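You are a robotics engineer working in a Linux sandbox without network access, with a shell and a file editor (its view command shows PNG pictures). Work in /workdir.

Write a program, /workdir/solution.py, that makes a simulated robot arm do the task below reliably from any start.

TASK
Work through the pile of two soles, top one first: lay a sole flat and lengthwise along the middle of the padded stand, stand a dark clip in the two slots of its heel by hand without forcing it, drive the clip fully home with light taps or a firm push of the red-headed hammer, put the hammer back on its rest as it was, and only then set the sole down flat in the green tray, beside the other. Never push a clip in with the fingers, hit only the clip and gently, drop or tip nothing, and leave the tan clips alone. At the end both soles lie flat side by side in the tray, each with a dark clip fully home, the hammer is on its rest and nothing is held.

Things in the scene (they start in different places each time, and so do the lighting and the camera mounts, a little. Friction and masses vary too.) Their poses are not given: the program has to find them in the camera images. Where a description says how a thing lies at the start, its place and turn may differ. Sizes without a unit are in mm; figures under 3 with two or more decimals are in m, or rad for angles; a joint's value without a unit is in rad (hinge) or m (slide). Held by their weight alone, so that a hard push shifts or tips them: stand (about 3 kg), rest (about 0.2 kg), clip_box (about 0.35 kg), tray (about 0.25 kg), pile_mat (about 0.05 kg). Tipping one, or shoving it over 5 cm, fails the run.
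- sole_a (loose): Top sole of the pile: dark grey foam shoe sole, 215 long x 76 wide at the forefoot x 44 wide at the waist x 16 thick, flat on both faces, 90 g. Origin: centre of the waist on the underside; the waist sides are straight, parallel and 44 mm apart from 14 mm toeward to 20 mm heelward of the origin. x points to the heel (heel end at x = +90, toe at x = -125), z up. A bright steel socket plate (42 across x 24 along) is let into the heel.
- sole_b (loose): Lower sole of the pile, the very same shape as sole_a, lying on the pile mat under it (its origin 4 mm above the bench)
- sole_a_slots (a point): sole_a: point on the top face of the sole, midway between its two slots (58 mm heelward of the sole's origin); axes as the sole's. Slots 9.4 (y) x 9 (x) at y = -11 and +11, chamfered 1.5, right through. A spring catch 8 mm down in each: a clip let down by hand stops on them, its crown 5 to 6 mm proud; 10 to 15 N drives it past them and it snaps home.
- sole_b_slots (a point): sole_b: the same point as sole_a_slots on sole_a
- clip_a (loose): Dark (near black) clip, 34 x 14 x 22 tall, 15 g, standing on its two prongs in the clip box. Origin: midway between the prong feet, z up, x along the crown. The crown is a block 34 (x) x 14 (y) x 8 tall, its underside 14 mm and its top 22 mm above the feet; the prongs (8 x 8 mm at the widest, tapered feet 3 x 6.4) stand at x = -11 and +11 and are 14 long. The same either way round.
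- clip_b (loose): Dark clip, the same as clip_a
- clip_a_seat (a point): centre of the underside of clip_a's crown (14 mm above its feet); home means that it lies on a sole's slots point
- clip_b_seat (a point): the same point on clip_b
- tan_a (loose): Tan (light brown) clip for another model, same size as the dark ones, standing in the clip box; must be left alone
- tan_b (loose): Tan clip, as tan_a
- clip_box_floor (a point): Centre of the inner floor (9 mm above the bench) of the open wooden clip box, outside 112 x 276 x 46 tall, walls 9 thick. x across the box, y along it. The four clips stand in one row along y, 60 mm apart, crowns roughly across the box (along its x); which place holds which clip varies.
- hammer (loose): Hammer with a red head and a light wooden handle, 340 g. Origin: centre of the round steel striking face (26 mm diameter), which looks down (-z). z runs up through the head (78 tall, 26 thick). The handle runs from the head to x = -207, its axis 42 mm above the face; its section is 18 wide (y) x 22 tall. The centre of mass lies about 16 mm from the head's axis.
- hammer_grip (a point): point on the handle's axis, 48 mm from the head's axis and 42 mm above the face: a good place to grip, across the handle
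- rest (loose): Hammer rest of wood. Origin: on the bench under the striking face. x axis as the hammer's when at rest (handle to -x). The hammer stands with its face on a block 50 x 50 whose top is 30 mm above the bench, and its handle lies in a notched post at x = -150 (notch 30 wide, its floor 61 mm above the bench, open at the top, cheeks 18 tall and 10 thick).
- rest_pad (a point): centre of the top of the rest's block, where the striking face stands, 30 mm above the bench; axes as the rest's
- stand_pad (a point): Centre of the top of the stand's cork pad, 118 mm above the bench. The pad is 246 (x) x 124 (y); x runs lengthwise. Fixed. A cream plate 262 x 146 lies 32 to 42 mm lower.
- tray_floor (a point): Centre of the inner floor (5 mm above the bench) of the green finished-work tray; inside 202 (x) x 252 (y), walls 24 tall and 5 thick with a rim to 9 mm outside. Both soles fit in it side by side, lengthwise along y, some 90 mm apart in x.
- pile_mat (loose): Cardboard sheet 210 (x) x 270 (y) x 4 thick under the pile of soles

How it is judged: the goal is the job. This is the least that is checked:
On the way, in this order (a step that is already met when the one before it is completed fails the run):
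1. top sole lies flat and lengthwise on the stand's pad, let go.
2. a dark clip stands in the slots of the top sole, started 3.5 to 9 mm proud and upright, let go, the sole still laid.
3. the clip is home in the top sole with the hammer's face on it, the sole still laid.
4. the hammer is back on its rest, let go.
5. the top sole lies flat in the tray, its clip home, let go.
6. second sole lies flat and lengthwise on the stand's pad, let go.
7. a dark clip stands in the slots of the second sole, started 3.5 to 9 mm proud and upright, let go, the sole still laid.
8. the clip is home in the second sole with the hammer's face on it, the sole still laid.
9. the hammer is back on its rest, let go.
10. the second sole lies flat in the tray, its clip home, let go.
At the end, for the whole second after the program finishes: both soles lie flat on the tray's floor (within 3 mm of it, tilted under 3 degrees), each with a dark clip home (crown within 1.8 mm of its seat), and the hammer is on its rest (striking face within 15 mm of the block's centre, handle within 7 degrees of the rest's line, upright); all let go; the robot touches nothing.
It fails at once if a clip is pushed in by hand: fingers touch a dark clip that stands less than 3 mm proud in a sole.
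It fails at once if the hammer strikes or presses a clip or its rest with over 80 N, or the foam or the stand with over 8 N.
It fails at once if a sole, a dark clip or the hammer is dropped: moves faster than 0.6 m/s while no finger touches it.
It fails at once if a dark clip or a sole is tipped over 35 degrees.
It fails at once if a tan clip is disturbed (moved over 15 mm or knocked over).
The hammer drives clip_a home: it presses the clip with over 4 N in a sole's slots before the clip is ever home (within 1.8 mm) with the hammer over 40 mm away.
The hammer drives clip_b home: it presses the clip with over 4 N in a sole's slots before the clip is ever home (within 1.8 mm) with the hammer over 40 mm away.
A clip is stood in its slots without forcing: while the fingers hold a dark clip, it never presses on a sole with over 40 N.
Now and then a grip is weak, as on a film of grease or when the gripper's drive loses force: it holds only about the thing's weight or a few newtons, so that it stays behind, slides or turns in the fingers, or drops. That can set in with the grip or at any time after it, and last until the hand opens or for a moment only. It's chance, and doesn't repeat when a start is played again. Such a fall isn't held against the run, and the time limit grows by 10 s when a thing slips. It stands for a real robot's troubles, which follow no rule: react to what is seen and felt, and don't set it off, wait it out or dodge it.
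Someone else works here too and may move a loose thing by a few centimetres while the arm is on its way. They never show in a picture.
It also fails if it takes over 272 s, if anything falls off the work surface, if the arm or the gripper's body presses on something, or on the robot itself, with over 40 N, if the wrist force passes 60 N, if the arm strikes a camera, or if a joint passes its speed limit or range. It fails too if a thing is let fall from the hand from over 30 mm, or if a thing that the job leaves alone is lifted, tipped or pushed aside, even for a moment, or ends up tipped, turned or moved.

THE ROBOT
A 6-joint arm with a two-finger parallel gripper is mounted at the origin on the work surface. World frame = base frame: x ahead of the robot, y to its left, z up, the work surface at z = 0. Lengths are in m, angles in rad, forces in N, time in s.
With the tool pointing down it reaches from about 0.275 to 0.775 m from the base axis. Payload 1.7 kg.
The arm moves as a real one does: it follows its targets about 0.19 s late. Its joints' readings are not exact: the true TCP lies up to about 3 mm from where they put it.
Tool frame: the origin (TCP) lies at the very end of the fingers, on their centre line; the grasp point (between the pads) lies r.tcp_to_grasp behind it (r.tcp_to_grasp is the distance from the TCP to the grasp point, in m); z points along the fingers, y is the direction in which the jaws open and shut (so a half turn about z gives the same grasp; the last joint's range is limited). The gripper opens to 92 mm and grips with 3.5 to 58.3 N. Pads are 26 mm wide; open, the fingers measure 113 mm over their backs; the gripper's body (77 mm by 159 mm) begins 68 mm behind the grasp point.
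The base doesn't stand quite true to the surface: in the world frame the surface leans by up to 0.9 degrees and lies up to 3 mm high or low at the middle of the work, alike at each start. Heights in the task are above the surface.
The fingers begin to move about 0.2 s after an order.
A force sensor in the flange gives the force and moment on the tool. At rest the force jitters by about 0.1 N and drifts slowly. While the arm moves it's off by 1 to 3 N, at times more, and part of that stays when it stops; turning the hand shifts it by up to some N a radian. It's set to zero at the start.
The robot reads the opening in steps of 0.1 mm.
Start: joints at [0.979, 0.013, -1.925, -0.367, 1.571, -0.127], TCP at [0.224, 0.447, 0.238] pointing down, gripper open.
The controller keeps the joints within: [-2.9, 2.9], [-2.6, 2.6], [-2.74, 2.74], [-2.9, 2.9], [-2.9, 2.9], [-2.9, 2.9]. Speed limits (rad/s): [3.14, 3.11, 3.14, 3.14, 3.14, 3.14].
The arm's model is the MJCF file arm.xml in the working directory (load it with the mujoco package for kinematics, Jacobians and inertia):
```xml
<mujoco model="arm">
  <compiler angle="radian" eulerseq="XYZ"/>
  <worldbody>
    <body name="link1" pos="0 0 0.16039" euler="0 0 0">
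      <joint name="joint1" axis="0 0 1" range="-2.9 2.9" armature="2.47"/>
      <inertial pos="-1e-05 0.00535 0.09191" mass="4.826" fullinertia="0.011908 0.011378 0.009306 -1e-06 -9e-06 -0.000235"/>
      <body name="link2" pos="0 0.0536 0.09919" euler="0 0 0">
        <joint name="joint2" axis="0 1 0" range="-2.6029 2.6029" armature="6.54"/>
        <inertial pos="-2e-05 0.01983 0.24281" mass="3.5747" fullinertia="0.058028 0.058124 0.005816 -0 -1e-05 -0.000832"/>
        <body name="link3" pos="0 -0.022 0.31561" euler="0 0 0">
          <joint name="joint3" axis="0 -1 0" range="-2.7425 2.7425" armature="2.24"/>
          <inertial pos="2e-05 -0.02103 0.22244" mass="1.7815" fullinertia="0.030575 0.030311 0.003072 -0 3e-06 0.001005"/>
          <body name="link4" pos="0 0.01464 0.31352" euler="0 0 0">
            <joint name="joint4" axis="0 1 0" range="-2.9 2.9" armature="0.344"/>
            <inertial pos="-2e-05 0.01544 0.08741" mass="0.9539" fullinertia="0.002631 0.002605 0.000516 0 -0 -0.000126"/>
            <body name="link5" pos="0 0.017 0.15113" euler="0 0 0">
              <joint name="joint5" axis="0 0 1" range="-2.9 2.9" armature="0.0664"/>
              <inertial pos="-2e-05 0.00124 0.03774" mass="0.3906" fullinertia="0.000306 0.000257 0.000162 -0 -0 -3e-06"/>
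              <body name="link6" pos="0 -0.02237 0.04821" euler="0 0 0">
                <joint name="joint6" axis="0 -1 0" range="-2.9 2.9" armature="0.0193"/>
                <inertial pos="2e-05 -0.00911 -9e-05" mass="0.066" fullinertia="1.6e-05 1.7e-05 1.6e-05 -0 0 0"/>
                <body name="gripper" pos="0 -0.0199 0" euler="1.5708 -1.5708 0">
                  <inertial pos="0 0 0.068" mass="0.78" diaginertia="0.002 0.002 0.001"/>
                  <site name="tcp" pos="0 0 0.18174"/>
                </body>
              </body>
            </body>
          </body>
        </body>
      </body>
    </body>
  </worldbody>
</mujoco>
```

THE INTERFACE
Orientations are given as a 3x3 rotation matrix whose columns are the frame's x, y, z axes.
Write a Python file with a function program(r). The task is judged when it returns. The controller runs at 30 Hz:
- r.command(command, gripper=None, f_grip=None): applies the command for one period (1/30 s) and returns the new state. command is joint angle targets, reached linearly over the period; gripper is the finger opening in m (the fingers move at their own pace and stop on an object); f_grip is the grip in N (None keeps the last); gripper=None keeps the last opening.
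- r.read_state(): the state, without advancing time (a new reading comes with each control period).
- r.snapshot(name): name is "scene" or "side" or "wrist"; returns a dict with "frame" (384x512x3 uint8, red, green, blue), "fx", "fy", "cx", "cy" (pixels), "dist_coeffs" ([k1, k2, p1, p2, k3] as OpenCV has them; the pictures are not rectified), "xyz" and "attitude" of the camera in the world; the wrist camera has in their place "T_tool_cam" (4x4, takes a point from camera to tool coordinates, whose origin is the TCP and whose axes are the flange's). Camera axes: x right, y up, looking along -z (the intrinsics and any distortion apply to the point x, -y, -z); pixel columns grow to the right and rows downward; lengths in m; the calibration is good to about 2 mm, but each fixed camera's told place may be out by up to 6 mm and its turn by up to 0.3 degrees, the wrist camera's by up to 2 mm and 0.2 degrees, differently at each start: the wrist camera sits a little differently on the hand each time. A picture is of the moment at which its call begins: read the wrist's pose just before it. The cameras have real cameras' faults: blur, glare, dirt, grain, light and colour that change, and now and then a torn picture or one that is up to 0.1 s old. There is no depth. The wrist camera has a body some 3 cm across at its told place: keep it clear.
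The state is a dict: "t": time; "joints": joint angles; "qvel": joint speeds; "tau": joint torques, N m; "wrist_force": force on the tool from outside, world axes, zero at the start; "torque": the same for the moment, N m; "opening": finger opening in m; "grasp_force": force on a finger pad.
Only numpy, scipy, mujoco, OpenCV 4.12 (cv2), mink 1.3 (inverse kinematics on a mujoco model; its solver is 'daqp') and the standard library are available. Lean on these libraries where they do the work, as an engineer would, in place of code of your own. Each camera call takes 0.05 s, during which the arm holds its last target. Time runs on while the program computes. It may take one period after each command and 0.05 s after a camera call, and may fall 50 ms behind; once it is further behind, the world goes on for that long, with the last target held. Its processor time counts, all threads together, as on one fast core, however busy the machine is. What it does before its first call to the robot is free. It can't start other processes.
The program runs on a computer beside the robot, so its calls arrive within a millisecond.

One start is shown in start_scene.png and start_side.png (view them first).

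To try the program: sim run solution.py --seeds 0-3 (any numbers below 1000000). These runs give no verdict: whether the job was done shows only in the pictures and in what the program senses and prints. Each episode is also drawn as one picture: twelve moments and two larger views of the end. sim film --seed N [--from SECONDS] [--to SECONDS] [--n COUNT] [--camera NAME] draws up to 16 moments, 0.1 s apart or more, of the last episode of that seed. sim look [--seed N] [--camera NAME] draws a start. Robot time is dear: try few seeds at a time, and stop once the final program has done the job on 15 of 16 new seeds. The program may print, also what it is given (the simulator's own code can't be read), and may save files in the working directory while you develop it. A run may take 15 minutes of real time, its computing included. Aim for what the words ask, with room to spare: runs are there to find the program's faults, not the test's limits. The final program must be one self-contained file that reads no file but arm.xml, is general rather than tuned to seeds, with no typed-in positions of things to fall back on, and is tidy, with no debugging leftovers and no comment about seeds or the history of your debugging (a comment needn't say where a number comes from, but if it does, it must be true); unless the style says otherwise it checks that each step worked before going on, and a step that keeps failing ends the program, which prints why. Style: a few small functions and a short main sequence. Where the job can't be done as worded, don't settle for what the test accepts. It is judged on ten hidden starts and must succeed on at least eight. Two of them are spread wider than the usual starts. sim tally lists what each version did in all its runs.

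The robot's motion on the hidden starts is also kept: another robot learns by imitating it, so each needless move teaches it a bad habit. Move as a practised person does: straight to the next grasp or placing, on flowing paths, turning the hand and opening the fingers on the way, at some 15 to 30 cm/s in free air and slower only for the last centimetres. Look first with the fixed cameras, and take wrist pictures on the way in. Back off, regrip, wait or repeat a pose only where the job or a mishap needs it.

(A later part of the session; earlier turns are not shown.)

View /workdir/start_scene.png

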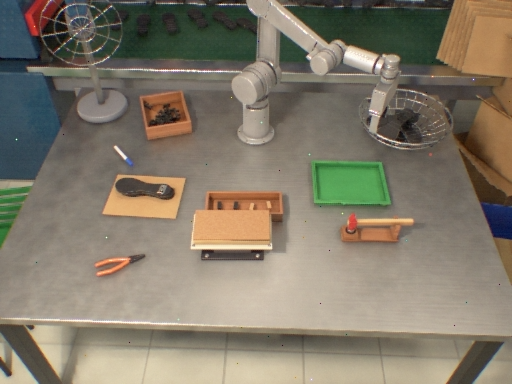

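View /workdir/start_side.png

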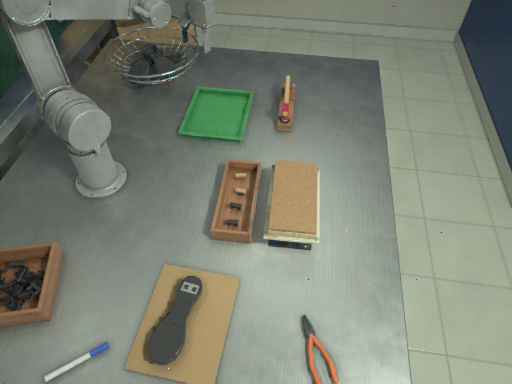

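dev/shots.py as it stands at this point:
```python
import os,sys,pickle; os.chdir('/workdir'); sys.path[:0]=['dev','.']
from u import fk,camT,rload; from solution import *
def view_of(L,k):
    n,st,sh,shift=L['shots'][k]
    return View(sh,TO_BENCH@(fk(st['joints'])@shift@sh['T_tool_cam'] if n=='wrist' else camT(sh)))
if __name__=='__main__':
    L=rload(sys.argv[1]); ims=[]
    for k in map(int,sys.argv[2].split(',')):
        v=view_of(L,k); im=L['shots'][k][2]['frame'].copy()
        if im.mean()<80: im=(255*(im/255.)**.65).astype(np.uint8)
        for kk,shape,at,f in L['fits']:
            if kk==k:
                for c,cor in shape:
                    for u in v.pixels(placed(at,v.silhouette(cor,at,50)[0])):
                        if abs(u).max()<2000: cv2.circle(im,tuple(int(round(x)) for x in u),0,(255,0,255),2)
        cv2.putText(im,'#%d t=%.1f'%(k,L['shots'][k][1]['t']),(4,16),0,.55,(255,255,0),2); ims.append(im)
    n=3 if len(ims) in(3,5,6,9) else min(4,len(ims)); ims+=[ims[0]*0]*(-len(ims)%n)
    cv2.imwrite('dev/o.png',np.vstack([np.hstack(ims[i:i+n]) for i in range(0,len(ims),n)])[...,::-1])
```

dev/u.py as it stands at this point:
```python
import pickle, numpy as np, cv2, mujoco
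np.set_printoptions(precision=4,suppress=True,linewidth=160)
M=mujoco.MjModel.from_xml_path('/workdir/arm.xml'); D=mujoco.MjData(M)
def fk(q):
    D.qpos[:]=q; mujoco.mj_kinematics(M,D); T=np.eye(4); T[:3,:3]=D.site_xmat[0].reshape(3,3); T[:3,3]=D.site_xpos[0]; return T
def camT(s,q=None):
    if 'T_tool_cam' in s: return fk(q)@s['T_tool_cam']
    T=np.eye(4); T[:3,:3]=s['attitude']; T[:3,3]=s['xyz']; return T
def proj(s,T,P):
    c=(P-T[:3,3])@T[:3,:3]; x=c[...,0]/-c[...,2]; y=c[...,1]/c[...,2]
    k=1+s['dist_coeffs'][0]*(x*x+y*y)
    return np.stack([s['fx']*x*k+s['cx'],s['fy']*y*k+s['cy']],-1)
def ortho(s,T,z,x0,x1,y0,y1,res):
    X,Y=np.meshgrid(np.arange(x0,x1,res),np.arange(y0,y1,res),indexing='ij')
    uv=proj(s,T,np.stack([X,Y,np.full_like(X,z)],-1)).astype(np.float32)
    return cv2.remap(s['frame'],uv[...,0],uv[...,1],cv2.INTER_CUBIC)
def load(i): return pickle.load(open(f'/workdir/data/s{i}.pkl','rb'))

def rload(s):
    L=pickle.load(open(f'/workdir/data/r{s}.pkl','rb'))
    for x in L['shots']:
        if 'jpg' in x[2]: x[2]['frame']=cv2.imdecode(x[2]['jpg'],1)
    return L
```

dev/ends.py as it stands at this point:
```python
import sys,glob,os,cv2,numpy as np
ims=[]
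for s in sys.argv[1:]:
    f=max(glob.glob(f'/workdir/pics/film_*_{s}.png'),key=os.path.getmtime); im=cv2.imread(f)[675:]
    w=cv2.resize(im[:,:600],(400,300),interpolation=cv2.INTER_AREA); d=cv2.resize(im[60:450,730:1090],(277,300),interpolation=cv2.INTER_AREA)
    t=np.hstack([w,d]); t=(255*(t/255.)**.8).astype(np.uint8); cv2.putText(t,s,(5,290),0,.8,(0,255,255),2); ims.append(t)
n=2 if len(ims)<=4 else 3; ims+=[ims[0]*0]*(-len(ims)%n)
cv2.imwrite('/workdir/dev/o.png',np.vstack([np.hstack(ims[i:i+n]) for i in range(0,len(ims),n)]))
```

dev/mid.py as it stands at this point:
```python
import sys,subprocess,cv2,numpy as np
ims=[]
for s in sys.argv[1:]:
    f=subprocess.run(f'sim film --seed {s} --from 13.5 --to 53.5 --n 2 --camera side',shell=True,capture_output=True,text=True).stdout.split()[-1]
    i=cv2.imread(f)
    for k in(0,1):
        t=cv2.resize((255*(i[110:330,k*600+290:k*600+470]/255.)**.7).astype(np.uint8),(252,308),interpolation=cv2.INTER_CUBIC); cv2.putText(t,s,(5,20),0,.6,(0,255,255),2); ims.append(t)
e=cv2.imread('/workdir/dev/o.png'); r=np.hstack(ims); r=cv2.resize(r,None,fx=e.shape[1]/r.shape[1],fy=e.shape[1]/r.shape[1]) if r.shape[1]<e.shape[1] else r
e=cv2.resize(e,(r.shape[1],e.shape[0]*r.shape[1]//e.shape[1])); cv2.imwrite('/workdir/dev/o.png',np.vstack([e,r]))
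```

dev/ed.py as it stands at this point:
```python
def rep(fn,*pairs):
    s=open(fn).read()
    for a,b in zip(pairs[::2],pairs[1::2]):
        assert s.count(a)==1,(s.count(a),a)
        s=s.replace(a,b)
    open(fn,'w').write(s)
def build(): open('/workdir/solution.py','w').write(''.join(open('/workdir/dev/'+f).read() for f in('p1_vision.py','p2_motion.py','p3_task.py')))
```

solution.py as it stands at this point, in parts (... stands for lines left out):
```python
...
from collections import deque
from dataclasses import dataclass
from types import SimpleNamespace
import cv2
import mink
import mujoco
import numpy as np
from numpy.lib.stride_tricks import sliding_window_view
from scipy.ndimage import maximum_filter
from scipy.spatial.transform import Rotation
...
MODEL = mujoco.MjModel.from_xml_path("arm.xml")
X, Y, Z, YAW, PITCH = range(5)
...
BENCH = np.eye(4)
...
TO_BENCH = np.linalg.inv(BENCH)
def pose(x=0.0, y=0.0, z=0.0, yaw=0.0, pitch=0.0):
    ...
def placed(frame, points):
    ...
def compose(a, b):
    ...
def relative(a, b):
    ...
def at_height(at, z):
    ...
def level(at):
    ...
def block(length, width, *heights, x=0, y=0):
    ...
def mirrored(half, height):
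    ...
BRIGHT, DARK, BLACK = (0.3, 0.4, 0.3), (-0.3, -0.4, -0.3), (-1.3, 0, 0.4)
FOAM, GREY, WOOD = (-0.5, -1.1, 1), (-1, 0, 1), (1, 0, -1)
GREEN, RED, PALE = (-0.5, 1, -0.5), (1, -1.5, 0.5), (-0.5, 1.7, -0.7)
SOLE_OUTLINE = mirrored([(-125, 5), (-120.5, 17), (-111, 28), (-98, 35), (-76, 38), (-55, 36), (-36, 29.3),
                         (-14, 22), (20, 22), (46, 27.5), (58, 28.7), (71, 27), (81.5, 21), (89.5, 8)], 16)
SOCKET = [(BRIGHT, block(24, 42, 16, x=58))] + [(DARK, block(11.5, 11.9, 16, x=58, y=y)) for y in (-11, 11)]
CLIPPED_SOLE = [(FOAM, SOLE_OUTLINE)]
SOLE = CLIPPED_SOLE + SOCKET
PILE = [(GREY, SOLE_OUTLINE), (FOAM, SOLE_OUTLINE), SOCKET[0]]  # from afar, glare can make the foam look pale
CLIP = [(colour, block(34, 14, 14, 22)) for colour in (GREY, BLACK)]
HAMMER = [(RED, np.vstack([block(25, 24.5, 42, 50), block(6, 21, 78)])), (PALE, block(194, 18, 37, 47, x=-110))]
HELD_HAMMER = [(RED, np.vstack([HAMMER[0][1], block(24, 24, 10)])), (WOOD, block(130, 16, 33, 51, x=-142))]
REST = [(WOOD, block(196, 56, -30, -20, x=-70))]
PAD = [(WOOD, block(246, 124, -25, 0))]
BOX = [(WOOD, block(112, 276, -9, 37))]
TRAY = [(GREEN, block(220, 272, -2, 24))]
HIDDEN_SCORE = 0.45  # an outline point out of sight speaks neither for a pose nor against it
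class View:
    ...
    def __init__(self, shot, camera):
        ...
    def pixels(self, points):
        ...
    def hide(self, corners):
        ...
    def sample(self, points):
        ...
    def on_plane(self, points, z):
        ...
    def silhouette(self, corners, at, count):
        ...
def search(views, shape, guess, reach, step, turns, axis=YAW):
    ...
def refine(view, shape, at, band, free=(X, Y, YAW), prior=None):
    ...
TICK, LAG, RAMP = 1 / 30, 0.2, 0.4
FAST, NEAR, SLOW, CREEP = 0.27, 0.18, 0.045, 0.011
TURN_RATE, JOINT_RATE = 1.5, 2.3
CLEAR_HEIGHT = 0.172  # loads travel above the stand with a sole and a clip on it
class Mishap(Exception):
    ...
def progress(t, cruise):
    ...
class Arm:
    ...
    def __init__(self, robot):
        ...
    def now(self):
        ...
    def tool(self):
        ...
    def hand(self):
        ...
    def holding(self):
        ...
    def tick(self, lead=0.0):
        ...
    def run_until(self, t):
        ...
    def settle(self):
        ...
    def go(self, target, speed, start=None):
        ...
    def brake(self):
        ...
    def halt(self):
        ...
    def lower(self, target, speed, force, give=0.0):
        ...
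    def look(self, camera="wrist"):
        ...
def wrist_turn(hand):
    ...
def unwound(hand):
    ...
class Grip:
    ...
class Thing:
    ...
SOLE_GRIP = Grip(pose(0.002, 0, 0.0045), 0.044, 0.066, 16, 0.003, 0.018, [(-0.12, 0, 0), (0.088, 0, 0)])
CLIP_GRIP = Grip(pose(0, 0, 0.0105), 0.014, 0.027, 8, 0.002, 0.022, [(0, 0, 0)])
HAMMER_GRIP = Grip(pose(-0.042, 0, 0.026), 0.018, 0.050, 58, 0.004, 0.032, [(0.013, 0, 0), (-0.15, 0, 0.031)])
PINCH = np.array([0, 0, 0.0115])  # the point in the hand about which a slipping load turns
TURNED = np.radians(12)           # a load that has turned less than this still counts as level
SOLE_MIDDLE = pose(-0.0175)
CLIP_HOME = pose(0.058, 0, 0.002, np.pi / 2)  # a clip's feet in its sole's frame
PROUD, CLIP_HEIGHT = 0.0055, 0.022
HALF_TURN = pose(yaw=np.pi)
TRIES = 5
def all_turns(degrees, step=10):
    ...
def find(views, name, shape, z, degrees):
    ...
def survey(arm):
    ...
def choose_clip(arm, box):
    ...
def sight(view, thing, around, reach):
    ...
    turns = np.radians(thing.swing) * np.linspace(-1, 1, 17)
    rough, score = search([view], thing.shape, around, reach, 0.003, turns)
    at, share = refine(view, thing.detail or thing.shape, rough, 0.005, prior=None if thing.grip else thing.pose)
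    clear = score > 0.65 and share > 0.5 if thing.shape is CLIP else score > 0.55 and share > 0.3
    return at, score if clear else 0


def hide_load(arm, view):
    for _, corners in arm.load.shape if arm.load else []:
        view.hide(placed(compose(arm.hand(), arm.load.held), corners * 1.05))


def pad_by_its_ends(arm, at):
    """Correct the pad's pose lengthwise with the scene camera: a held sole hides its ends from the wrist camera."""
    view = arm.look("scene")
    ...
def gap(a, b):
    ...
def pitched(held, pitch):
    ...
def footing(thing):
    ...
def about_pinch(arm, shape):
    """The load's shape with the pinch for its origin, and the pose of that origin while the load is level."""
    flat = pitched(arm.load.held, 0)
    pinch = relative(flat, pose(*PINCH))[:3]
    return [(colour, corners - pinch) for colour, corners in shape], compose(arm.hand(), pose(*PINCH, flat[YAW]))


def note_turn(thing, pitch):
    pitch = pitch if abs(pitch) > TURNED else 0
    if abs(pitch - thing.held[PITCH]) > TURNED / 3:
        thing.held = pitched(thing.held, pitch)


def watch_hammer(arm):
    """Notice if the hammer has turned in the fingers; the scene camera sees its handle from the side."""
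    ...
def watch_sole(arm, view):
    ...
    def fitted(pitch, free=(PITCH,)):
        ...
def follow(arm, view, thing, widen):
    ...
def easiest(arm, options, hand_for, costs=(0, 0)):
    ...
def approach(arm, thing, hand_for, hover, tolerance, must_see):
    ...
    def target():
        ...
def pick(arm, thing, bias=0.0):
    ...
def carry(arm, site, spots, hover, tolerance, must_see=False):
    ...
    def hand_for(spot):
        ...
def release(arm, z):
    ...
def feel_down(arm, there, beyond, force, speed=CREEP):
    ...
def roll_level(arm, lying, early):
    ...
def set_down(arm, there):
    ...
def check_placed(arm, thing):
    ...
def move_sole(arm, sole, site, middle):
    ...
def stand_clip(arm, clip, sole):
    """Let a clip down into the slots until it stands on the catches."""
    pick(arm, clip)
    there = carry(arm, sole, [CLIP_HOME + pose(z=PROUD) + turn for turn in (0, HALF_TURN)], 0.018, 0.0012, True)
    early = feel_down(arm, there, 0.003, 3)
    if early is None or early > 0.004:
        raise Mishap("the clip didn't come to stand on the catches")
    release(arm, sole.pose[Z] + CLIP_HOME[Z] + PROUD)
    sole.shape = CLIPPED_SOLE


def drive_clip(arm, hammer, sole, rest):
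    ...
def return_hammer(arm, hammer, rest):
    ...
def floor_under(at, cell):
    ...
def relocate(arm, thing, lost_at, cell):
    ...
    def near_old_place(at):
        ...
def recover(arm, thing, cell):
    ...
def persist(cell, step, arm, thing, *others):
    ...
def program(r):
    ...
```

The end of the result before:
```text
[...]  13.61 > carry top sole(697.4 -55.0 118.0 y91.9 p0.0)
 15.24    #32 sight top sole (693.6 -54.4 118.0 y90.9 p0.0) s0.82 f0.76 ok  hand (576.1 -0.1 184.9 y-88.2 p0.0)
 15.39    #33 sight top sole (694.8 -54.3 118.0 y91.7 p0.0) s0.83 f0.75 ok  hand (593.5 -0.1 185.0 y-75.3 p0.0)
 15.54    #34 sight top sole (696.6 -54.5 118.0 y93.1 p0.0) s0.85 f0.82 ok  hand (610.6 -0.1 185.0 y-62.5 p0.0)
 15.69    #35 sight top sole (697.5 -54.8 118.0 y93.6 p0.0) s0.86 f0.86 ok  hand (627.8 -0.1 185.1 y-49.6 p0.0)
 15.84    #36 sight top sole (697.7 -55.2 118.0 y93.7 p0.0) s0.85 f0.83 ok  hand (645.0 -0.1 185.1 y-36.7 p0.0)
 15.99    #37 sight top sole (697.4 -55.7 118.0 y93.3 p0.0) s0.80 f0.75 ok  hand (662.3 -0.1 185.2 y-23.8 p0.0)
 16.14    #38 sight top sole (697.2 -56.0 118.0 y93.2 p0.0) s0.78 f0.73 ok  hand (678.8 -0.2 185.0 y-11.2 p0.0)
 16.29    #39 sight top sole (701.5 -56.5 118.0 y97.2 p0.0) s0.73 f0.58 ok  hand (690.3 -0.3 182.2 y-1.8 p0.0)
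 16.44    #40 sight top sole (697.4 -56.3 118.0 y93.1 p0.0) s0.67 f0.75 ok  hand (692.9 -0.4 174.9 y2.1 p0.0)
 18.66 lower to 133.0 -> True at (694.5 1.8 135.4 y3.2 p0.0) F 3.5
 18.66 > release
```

```bash
cd /workdir && export OMP_NUM_THREADS=1 OPENBLAS_NUM_THREADS=1; python3 dev/shots.py 217 23,34,36,38,39,40; ls -t pics | grep 217
```

View /workdir/dev/o.png

```text
film_117_217.png
part_22_217.png
film_116_217.png
```

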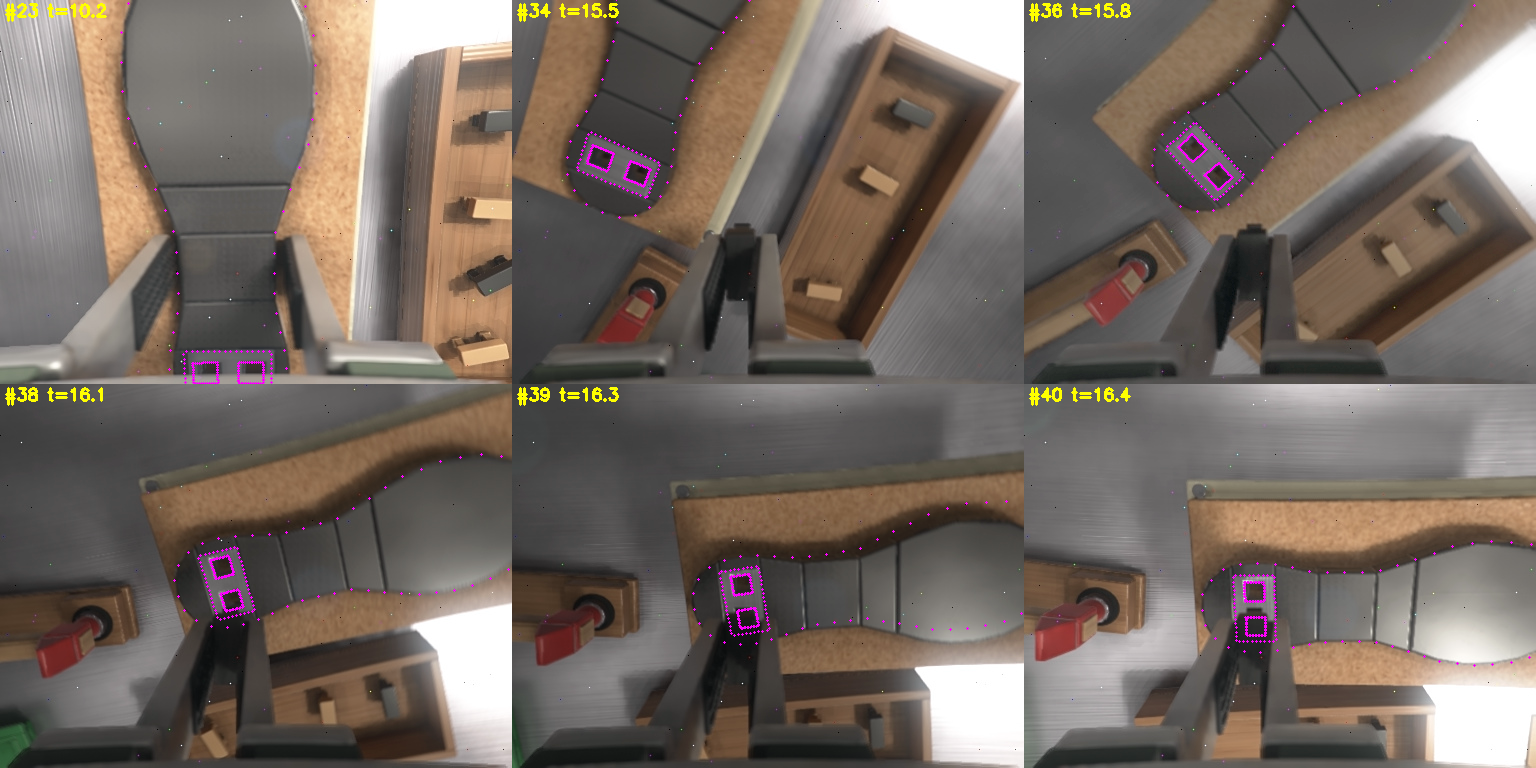

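```bash
cd /workdir && export OMP_NUM_THREADS=1 OPENBLAS_NUM_THREADS=1; cat > dev/t23.py <<'E'
import os,time,pickle,sys,re; os.chdir('/workdir'); sys.path[:0]=['dev','.']
from u import *; from solution import *; import solution as S
def mkview(L,k,ld):
    n,st,sh,cs=L['shots'][k]; tool=TO_BENCH@fk(st['joints']); v=View(sh,tool@cs@sh['T_tool_cam'])
    for side in (-1, 1):
        y = side * (st["opening"] * 500 + 5)
        v.hide(np.vstack([block(25, 13, 0, y=y), block(34, 22, -85, y=y + 4 * side)]) @ tool[:3, :3].T + tool[:3, 3])
    v.clear[340:]=0; hand=pose(*tool[:3,3],np.arctan2(tool[1,0],tool[0,0]))
    v.hide(placed(compose(hand,ld[1]),CLIP[0][1]*1.05)); return v
G=[]
for s in (3,4,5,6,7,8,9,10,1011,1103,1212,1214,212,214,217):
    L=rload(s); cur=None; last=-9
    for k,name,n,det,p,sw,a,_,o,ld in L.get('sights',[]):
        if ld and ld[0]=='clip' and 'sole' in name:
            if k>last+1: cur=[]; G.append((s,cur))
            last=k; v=mkview(L,k,ld); cur.append((v,p,search([v],SOLE,p,.05,.003,np.radians(20)*np.linspace(-1,1,17))[0]))
O=SOLE_OUTLINE
C={'foam':SOLE,'grey':[(GREY,O)]+SOCKET,'g2':[((-1.2,-.3,1.5),O)]+SOCKET,'g3':[((-1.3,0,1.5),O)]+SOCKET,'socket':SOCKET}
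for n,sh in C.items():
    print(n); tot=[]
    for s,g in G:
        F=[refine(v,sh,r,.005) for v,p,r in g[-5:]]; P=np.array([compose(a,CLIP_HOME) for a,f in F]); m=np.median(P,0); d=np.linalg.norm((P-m)[:,:2],axis=1)*1e3; y=np.degrees(P[:,3]-m[3])
        gp=[gap(a[0],b[0])*1e3 for a,b in zip(F,F[1:])]; tot.append([d[-2:].max(),abs(y[-2:]).max(),gp[-1],min(f for a,f in F)])
        if s==217 or n=='grey': print('  ',s,'slot',(m[:2]*1e3).round(1),round(np.degrees(m[3])%180,1),'d',d.round(1),'yaw',y.round(1),'gap',np.round(gp,1))
    print('  mean',np.mean(tot,0).round(2),'max',np.max(tot,0).round(2),np.min(tot,0)[3])
E
python3 dev/t23.py
```

```text
foam
   217 slot [694.1   2. ] 3.4 d [0.7 0.2 0.2 1.  0.4] yaw [ 0.5  0.  -0.3  4.1 -0.1] gap [1.  0.7 8.6 7.9]
  mean [0.53 0.39 0.74 0.75] max [1.01 4.08 7.9  0.87] 0.5505957901528282
grey
   3 slot [642.3  70.6] 172.4 d [1.  0.3 0.3 0.8] yaw [-0.4 -0.1  0.1  0.2] gap [0.8 0.7 0.5]
   3 slot [641.9  69.3] 173.4 d [1.1 0.6 0.  0.6 1. ] yaw [-0.6 -0.4  0.   0.3  0.3] gap [0.5 0.8 0.7 0.4]
   4 slot [685.1   9.4] 2.9 d [0.4 0.2 0.2 0.4] yaw [-0.1 -0.1  0.1  0.2] gap [0.2 0.4 0.3]
   4 slot [687.    9.1] 3.9 d [1.2 0.2 0.2 0.5] yaw [-0.8 -0.1  0.1  0.1] gap [0.9 0.5 0.3]
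   5 slot [686.8  58.3] 180.0 d [0.  0.2 0.1 0.7] yaw [-0.8 -0.2  0.2  0.5] gap [1.2 0.8 0.8]
   5 slot [687.   59.4] 1.7 d [0.9 0.2 0.  0.6 0.8] yaw [ 0.  -0.3 -0.1  0.2  0.3] gap [1.1 0.3 0.7 0.4]
   6 slot [660.6 115.9] 1.2 d [1.4 0.4 0.2 0.1 0.3] yaw [-0.9 -0.3  0.   0.2  0.3] gap [1.  0.4 0.4 0.3]
   6 slot [660.8 115.1] 2.7 d [0.3 0.2 0.1 0.3 0.2] yaw [-0.   0.  -0.1  0.2  0.1] gap [0.5 0.3 0.4 0.2]
   7 slot [692.1  -6.2] 176.3 d [0.8 0.4 0.4 0.5] yaw [-0.1  0.3 -0.3  0.1] gap [1.  0.8 0.7]
   7 slot [688.2  -8.3] 178.4 d [0.8 0.5 0.4 0.5] yaw [-0.1  0.4 -0.3  0.1] gap [1.  1.  0.7]
   8 slot [672.3  16.5] 6.4 d [1.4 1.  0.  0.9 1.1] yaw [ 0.  -0.3 -0.1  0.   0. ] gap [0.9 1.  0.9 0.2]
   8 slot [672.1  15.7] 6.2 d [1.3 0.3 0.3 0.6] yaw [ 0.  -0.  -0.   0.2] gap [1.  0.7 0.3]
   9 slot [704.6  66.9] 177.1 d [2.  1.  0.  0.7 0.6] yaw [-0.7 -0.4  0.   0.1  0.2] gap [1.1 1.  0.7 0.3]
   9 slot [702.9  64.7] 178.0 d [1.  0.  0.2] yaw [-0.2  0.   0. ] gap [1.1 0.2]
   10 slot [697.   40.9] 175.4 d [0.8 0.6 0.1 0.6 0.6] yaw [ 0.  -0.4 -0.2  0.1  0.5] gap [0.9 0.5 0.7 0.7]
   10 slot [699.1  38.3] 175.6 d [0.6 0.6 0.1 0.5] yaw [ 0.4 -0.2 -0.1  0.1] gap [0.9 0.6 0.5]
   1011 slot [642.  110.1] 7.1 d [0.4 0.8 0.2 0.5] yaw [-0.2  0.  -0.   0.1] gap [1.2 0.9 0.4]
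   1103 slot [684.8  85.8] 174.9 d [0.8 0.5 0.2 0.3] yaw [ 0.4 -0.1  0.1 -0.1] gap [0.9 0.6 0.4]
   1103 slot [685.2  81. ] 175.7 d [0.4 0.2 0.1 0.3] yaw [ 0.3  0.  -0.  -0. ] gap [0.5 0.4 0.2]
   1212 slot [673.7 -43.2] 177.8 d [1.1 0.2 0.2 0.3] yaw [-0.4  0.  -0.   0.2] gap [1.  0.5 0.4]
   1214 slot [699.7 -11.9] 179.8 d [1.  0.3 0.3 0.7] yaw [-0.2 -0.1  0.1  0.2] gap [0.6 0.8 0.4]
   212 slot [673.1 -42.8] 177.8 d [1.2 0.2 0.2 0.3] yaw [-0.5 -0.   0.   0.1] gap [1.1 0.5 0.2]
   214 slot [699.6 -12.8] 179.3 d [0.8 0.4 0.4 0.9] yaw [-0.1 -0.1  0.1  0.3] gap [0.4 0.8 0.5]
   217 slot [694.    1.9] 3.6 d [0.8 0.3 0.1 0.4 0.4] yaw [ 0.4  0.  -0.1  0.5 -0.4] gap [0.9 0.4 1.2 1.7]
  mean [0.54 0.22 0.46 0.78] max [1.08 0.54 1.67 0.86] 0.5991186360351987
g2
   217 slot [694.    1.9] 3.6 d [0.7 0.3 0.1 0.8 0.4] yaw [ 0.4  0.  -0.   2.6 -0.4] gap [0.8 0.4 5.  5.5]
  mean [0.57 0.31 0.62 0.81] max [1.08 2.55 5.53 0.89] 0.5924545441642012
g3
   217 slot [694.    1.8] 3.7 d [0.8 0.3 0.1 0.4 0.4] yaw [ 0.4  0.  -0.1  0.6 -0.4] gap [0.9 0.4 1.4 1.9]
  mean [0.57 0.23 0.5  0.81] max [1.05 0.81 1.92 0.89] 0.6306166885854259
socket
   217 slot [693.9   1.9] 3.6 d [0.8 0.3 0.2 0.8 0.8] yaw [ 0.  -0.1 -0.3  2.9  1.7] gap [0.6 0.6 6.3 2.1]
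  mean [0.53 0.36 0.7  0.81] max [1.12 2.9  2.81 0.95] 0.4513487827307399
```

```bash
cd /workdir && export OMP_NUM_THREADS=1 OPENBLAS_NUM_THREADS=1; cat > dev/t24.py <<'E'
exec(open('/workdir/dev/t23.py').read().split('G=[]')[0].replace("    v.hide(placed(compose(hand,ld[1]),CLIP[0][1]*1.05)); return v","""    for _,c in ({'clip':CLIP,'hammer':HAMMER}[ld[0]] if ld else []): v.hide(placed(compose(hand,ld[1]),c*1.05))
    return v"""))
G={'clip':[],'hammer':[],'pad':[],'pile2':[]}
for s in (3,4,5,6,7,8,9,10,1011,1103,1212,1214,212,214,217,203,206):
    L=rload(s); last=-9
    for k,name,n,det,p,sw,a,_,o,ld in L.get('sights',[]):
        if 'sole' in name and not det:
            kind=ld[0] if ld else 'pad' if p[2]>.1 else 'pile2'
            if k>last+2: cur=[]; G[kind].append((s,cur))
            last=k; cur.append((mkview(L,k,ld),p))
O=SOLE_OUTLINE
for kind in G:
  for n,sh in {'foam':[(FOAM,O)],'grey':[(GREY,O)],'both':[(GREY,O),(FOAM,O)]}.items():
    sh=sh+(SOCKET if kind in('clip','pile2') else []); R=[]
    for s,g in G[kind]:
        F=[]
        for v,p in g[-3:]:
            r,sc=search([v],sh,p,.05,.003,np.radians(20)*np.linspace(-1,1,17)); F.append((*refine(v,sh,r,.005),sc))
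        if len(F)>1: R.append((gap(F[-1][0],F[-2][0])*1e3,min(f[1] for f in F[-2:]),min(f[2] for f in F[-2:])))
    R=np.array(R); print(kind,n,len(R),'gap mean/max %.2f %.2f share mean/min %.2f %.2f score mean/min %.2f %.2f'%(R[:,0].mean(),R[:,0].max(),R[:,1].mean(),R[:,1].min(),R[:,2].mean(),R[:,2].min()))
E
python3 dev/t24.py
```

```text
clip foam 24 gap mean/max 0.74 7.90 share mean/min 0.79 0.55 score mean/min 0.82 0.67
clip grey 24 gap mean/max 0.39 0.77 share mean/min 0.82 0.78 score mean/min 0.83 0.74
clip both 24 gap mean/max 0.38 0.78 share mean/min 0.79 0.70 score mean/min 0.84 0.70
hammer foam 22 gap mean/max 5.60 25.89 share mean/min 0.80 0.43 score mean/min 0.85 0.50
hammer grey 22 gap mean/max 4.15 21.83 share mean/min 0.80 0.45 score mean/min 0.85 0.49
hammer both 22 gap mean/max 3.50 21.88 share mean/min 0.80 0.42 score mean/min 0.85 0.49
pad foam 20 gap mean/max 0.74 2.30 share mean/min 0.74 0.12 score mean/min 0.90 0.13
pad grey 20 gap mean/max 0.77 2.62 share mean/min 0.78 0.16 score mean/min 0.91 0.24
pad both 20 gap mean/max 0.59 2.94 share mean/min 0.76 0.16 score mean/min 0.91 0.17
pile2 foam 9 gap mean/max 0.39 0.70 share mean/min 0.86 0.80 score mean/min 0.86 0.83
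pile2 grey 9 gap mean/max 0.22 0.59 share mean/min 0.88 0.84 score mean/min 0.86 0.83
pile2 both 9 gap mean/max 0.26 0.61 share mean/min 0.85 0.82 score mean/min 0.88 0.85
```

```bash
cd /workdir/dev && export OMP_NUM_THREADS=1 OPENBLAS_NUM_THREADS=1; python3 - <<'E'
from ed import *
rep('p1_vision.py','''PILE = [''','''LAID_SOLE = [(GREY, SOLE_OUTLINE)] + SOCKET  # against the cork, hue alone tells the foam from its shadow
PILE = [''')
rep('p3_task.py','''    pick(arm, clip)
''','''    pick(arm, clip)
    sole.shape = LAID_SOLE
''','''def hide_load(arm, view):
''','''def hide_load(arm, view):
    """Blank out the part of a picture that the load covers."""
''','''def note_turn(thing, pitch):
''','''def note_turn(thing, pitch):
    """Take a measured pitch into the load's pose in the hand, unless it is small enough to be noise."""
''')
build()
E
cd ..; awk 'length>120' solution.py; md5sum solution.py; sim run solution.py --seeds 217,220-222 | grep -v drawn; python3 dev/ends.py 217 220 221 222; python3 dev/mid.py 217 220 221 222
```

View /workdir/dev/o.png

```text
aed01e958b1d016044bd0bed4794d233  solution.py
seed 217: ran (78.0 s, 0.13 s of it while the program computed)
  peaks (forces smoothed over 0.04 s; joint_speed as a share of its limit): {'wrist_N': 21.21, 'joint_speed': 0.61}
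seed 220: ran (75.03 s, 0.14 s of it while the program computed)
  peaks (forces smoothed over 0.04 s; joint_speed as a share of its limit): {'wrist_N': 21.75, 'joint_speed': 0.64}
seed 221: ran (84.34 s, 0.26 s of it while the program computed)
  peaks (forces smoothed over 0.04 s; joint_speed as a share of its limit): {'wrist_N': 21.64, 'joint_speed': 0.64}; upsets: ['stand was moved 17 mm at 7.2 s']
  printed:
    the clip isn't where it was; trying again
seed 222: ran (78.54 s, 0.21 s of it while the program computed)
  peaks (forces smoothed over 0.04 s; joint_speed as a share of its limit): {'wrist_N': 21.89, 'joint_speed': 0.57}; upsets: ['stand was moved 31 mm at 5.9 s']
4 run
```

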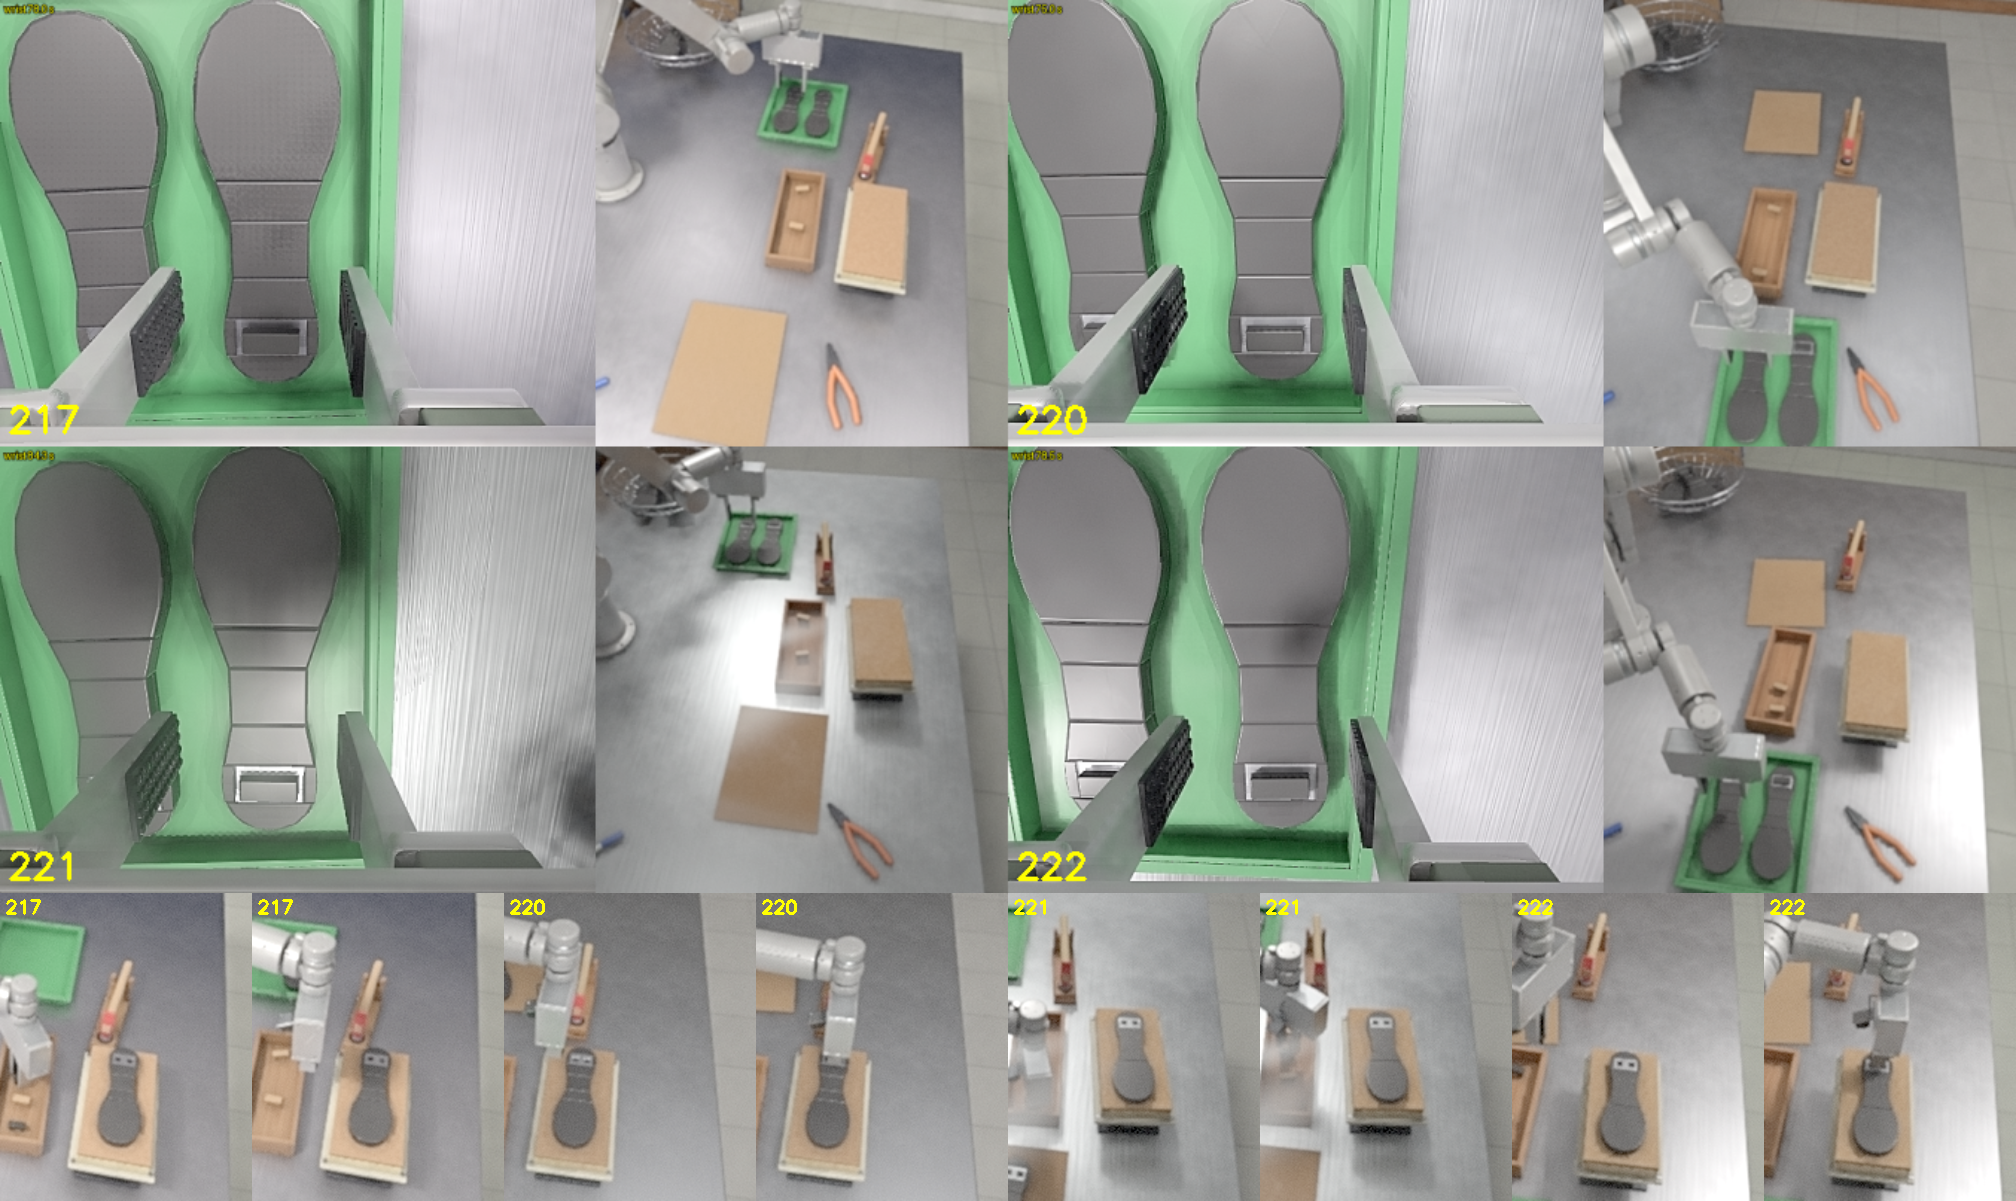

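```bash
cd /workdir && sim film --seed 221 --from 12 --to 19 --n 8 --camera wrist; sim film --seed 221 --from 51 --to 61.5 --n 8 --camera wrist; python3 - <<'E'
import glob,os,cv2,numpy as np
f=sorted(glob.glob('pics/part_*'),key=os.path.getmtime)[-2:]; cv2.imwrite('dev/o.png',np.vstack([cv2.imread(x) for x in f]))
E
```

View /workdir/dev/o.png

```text
picture: /workdir/pics/part_29_221.png
picture: /workdir/pics/part_30_221.png
```

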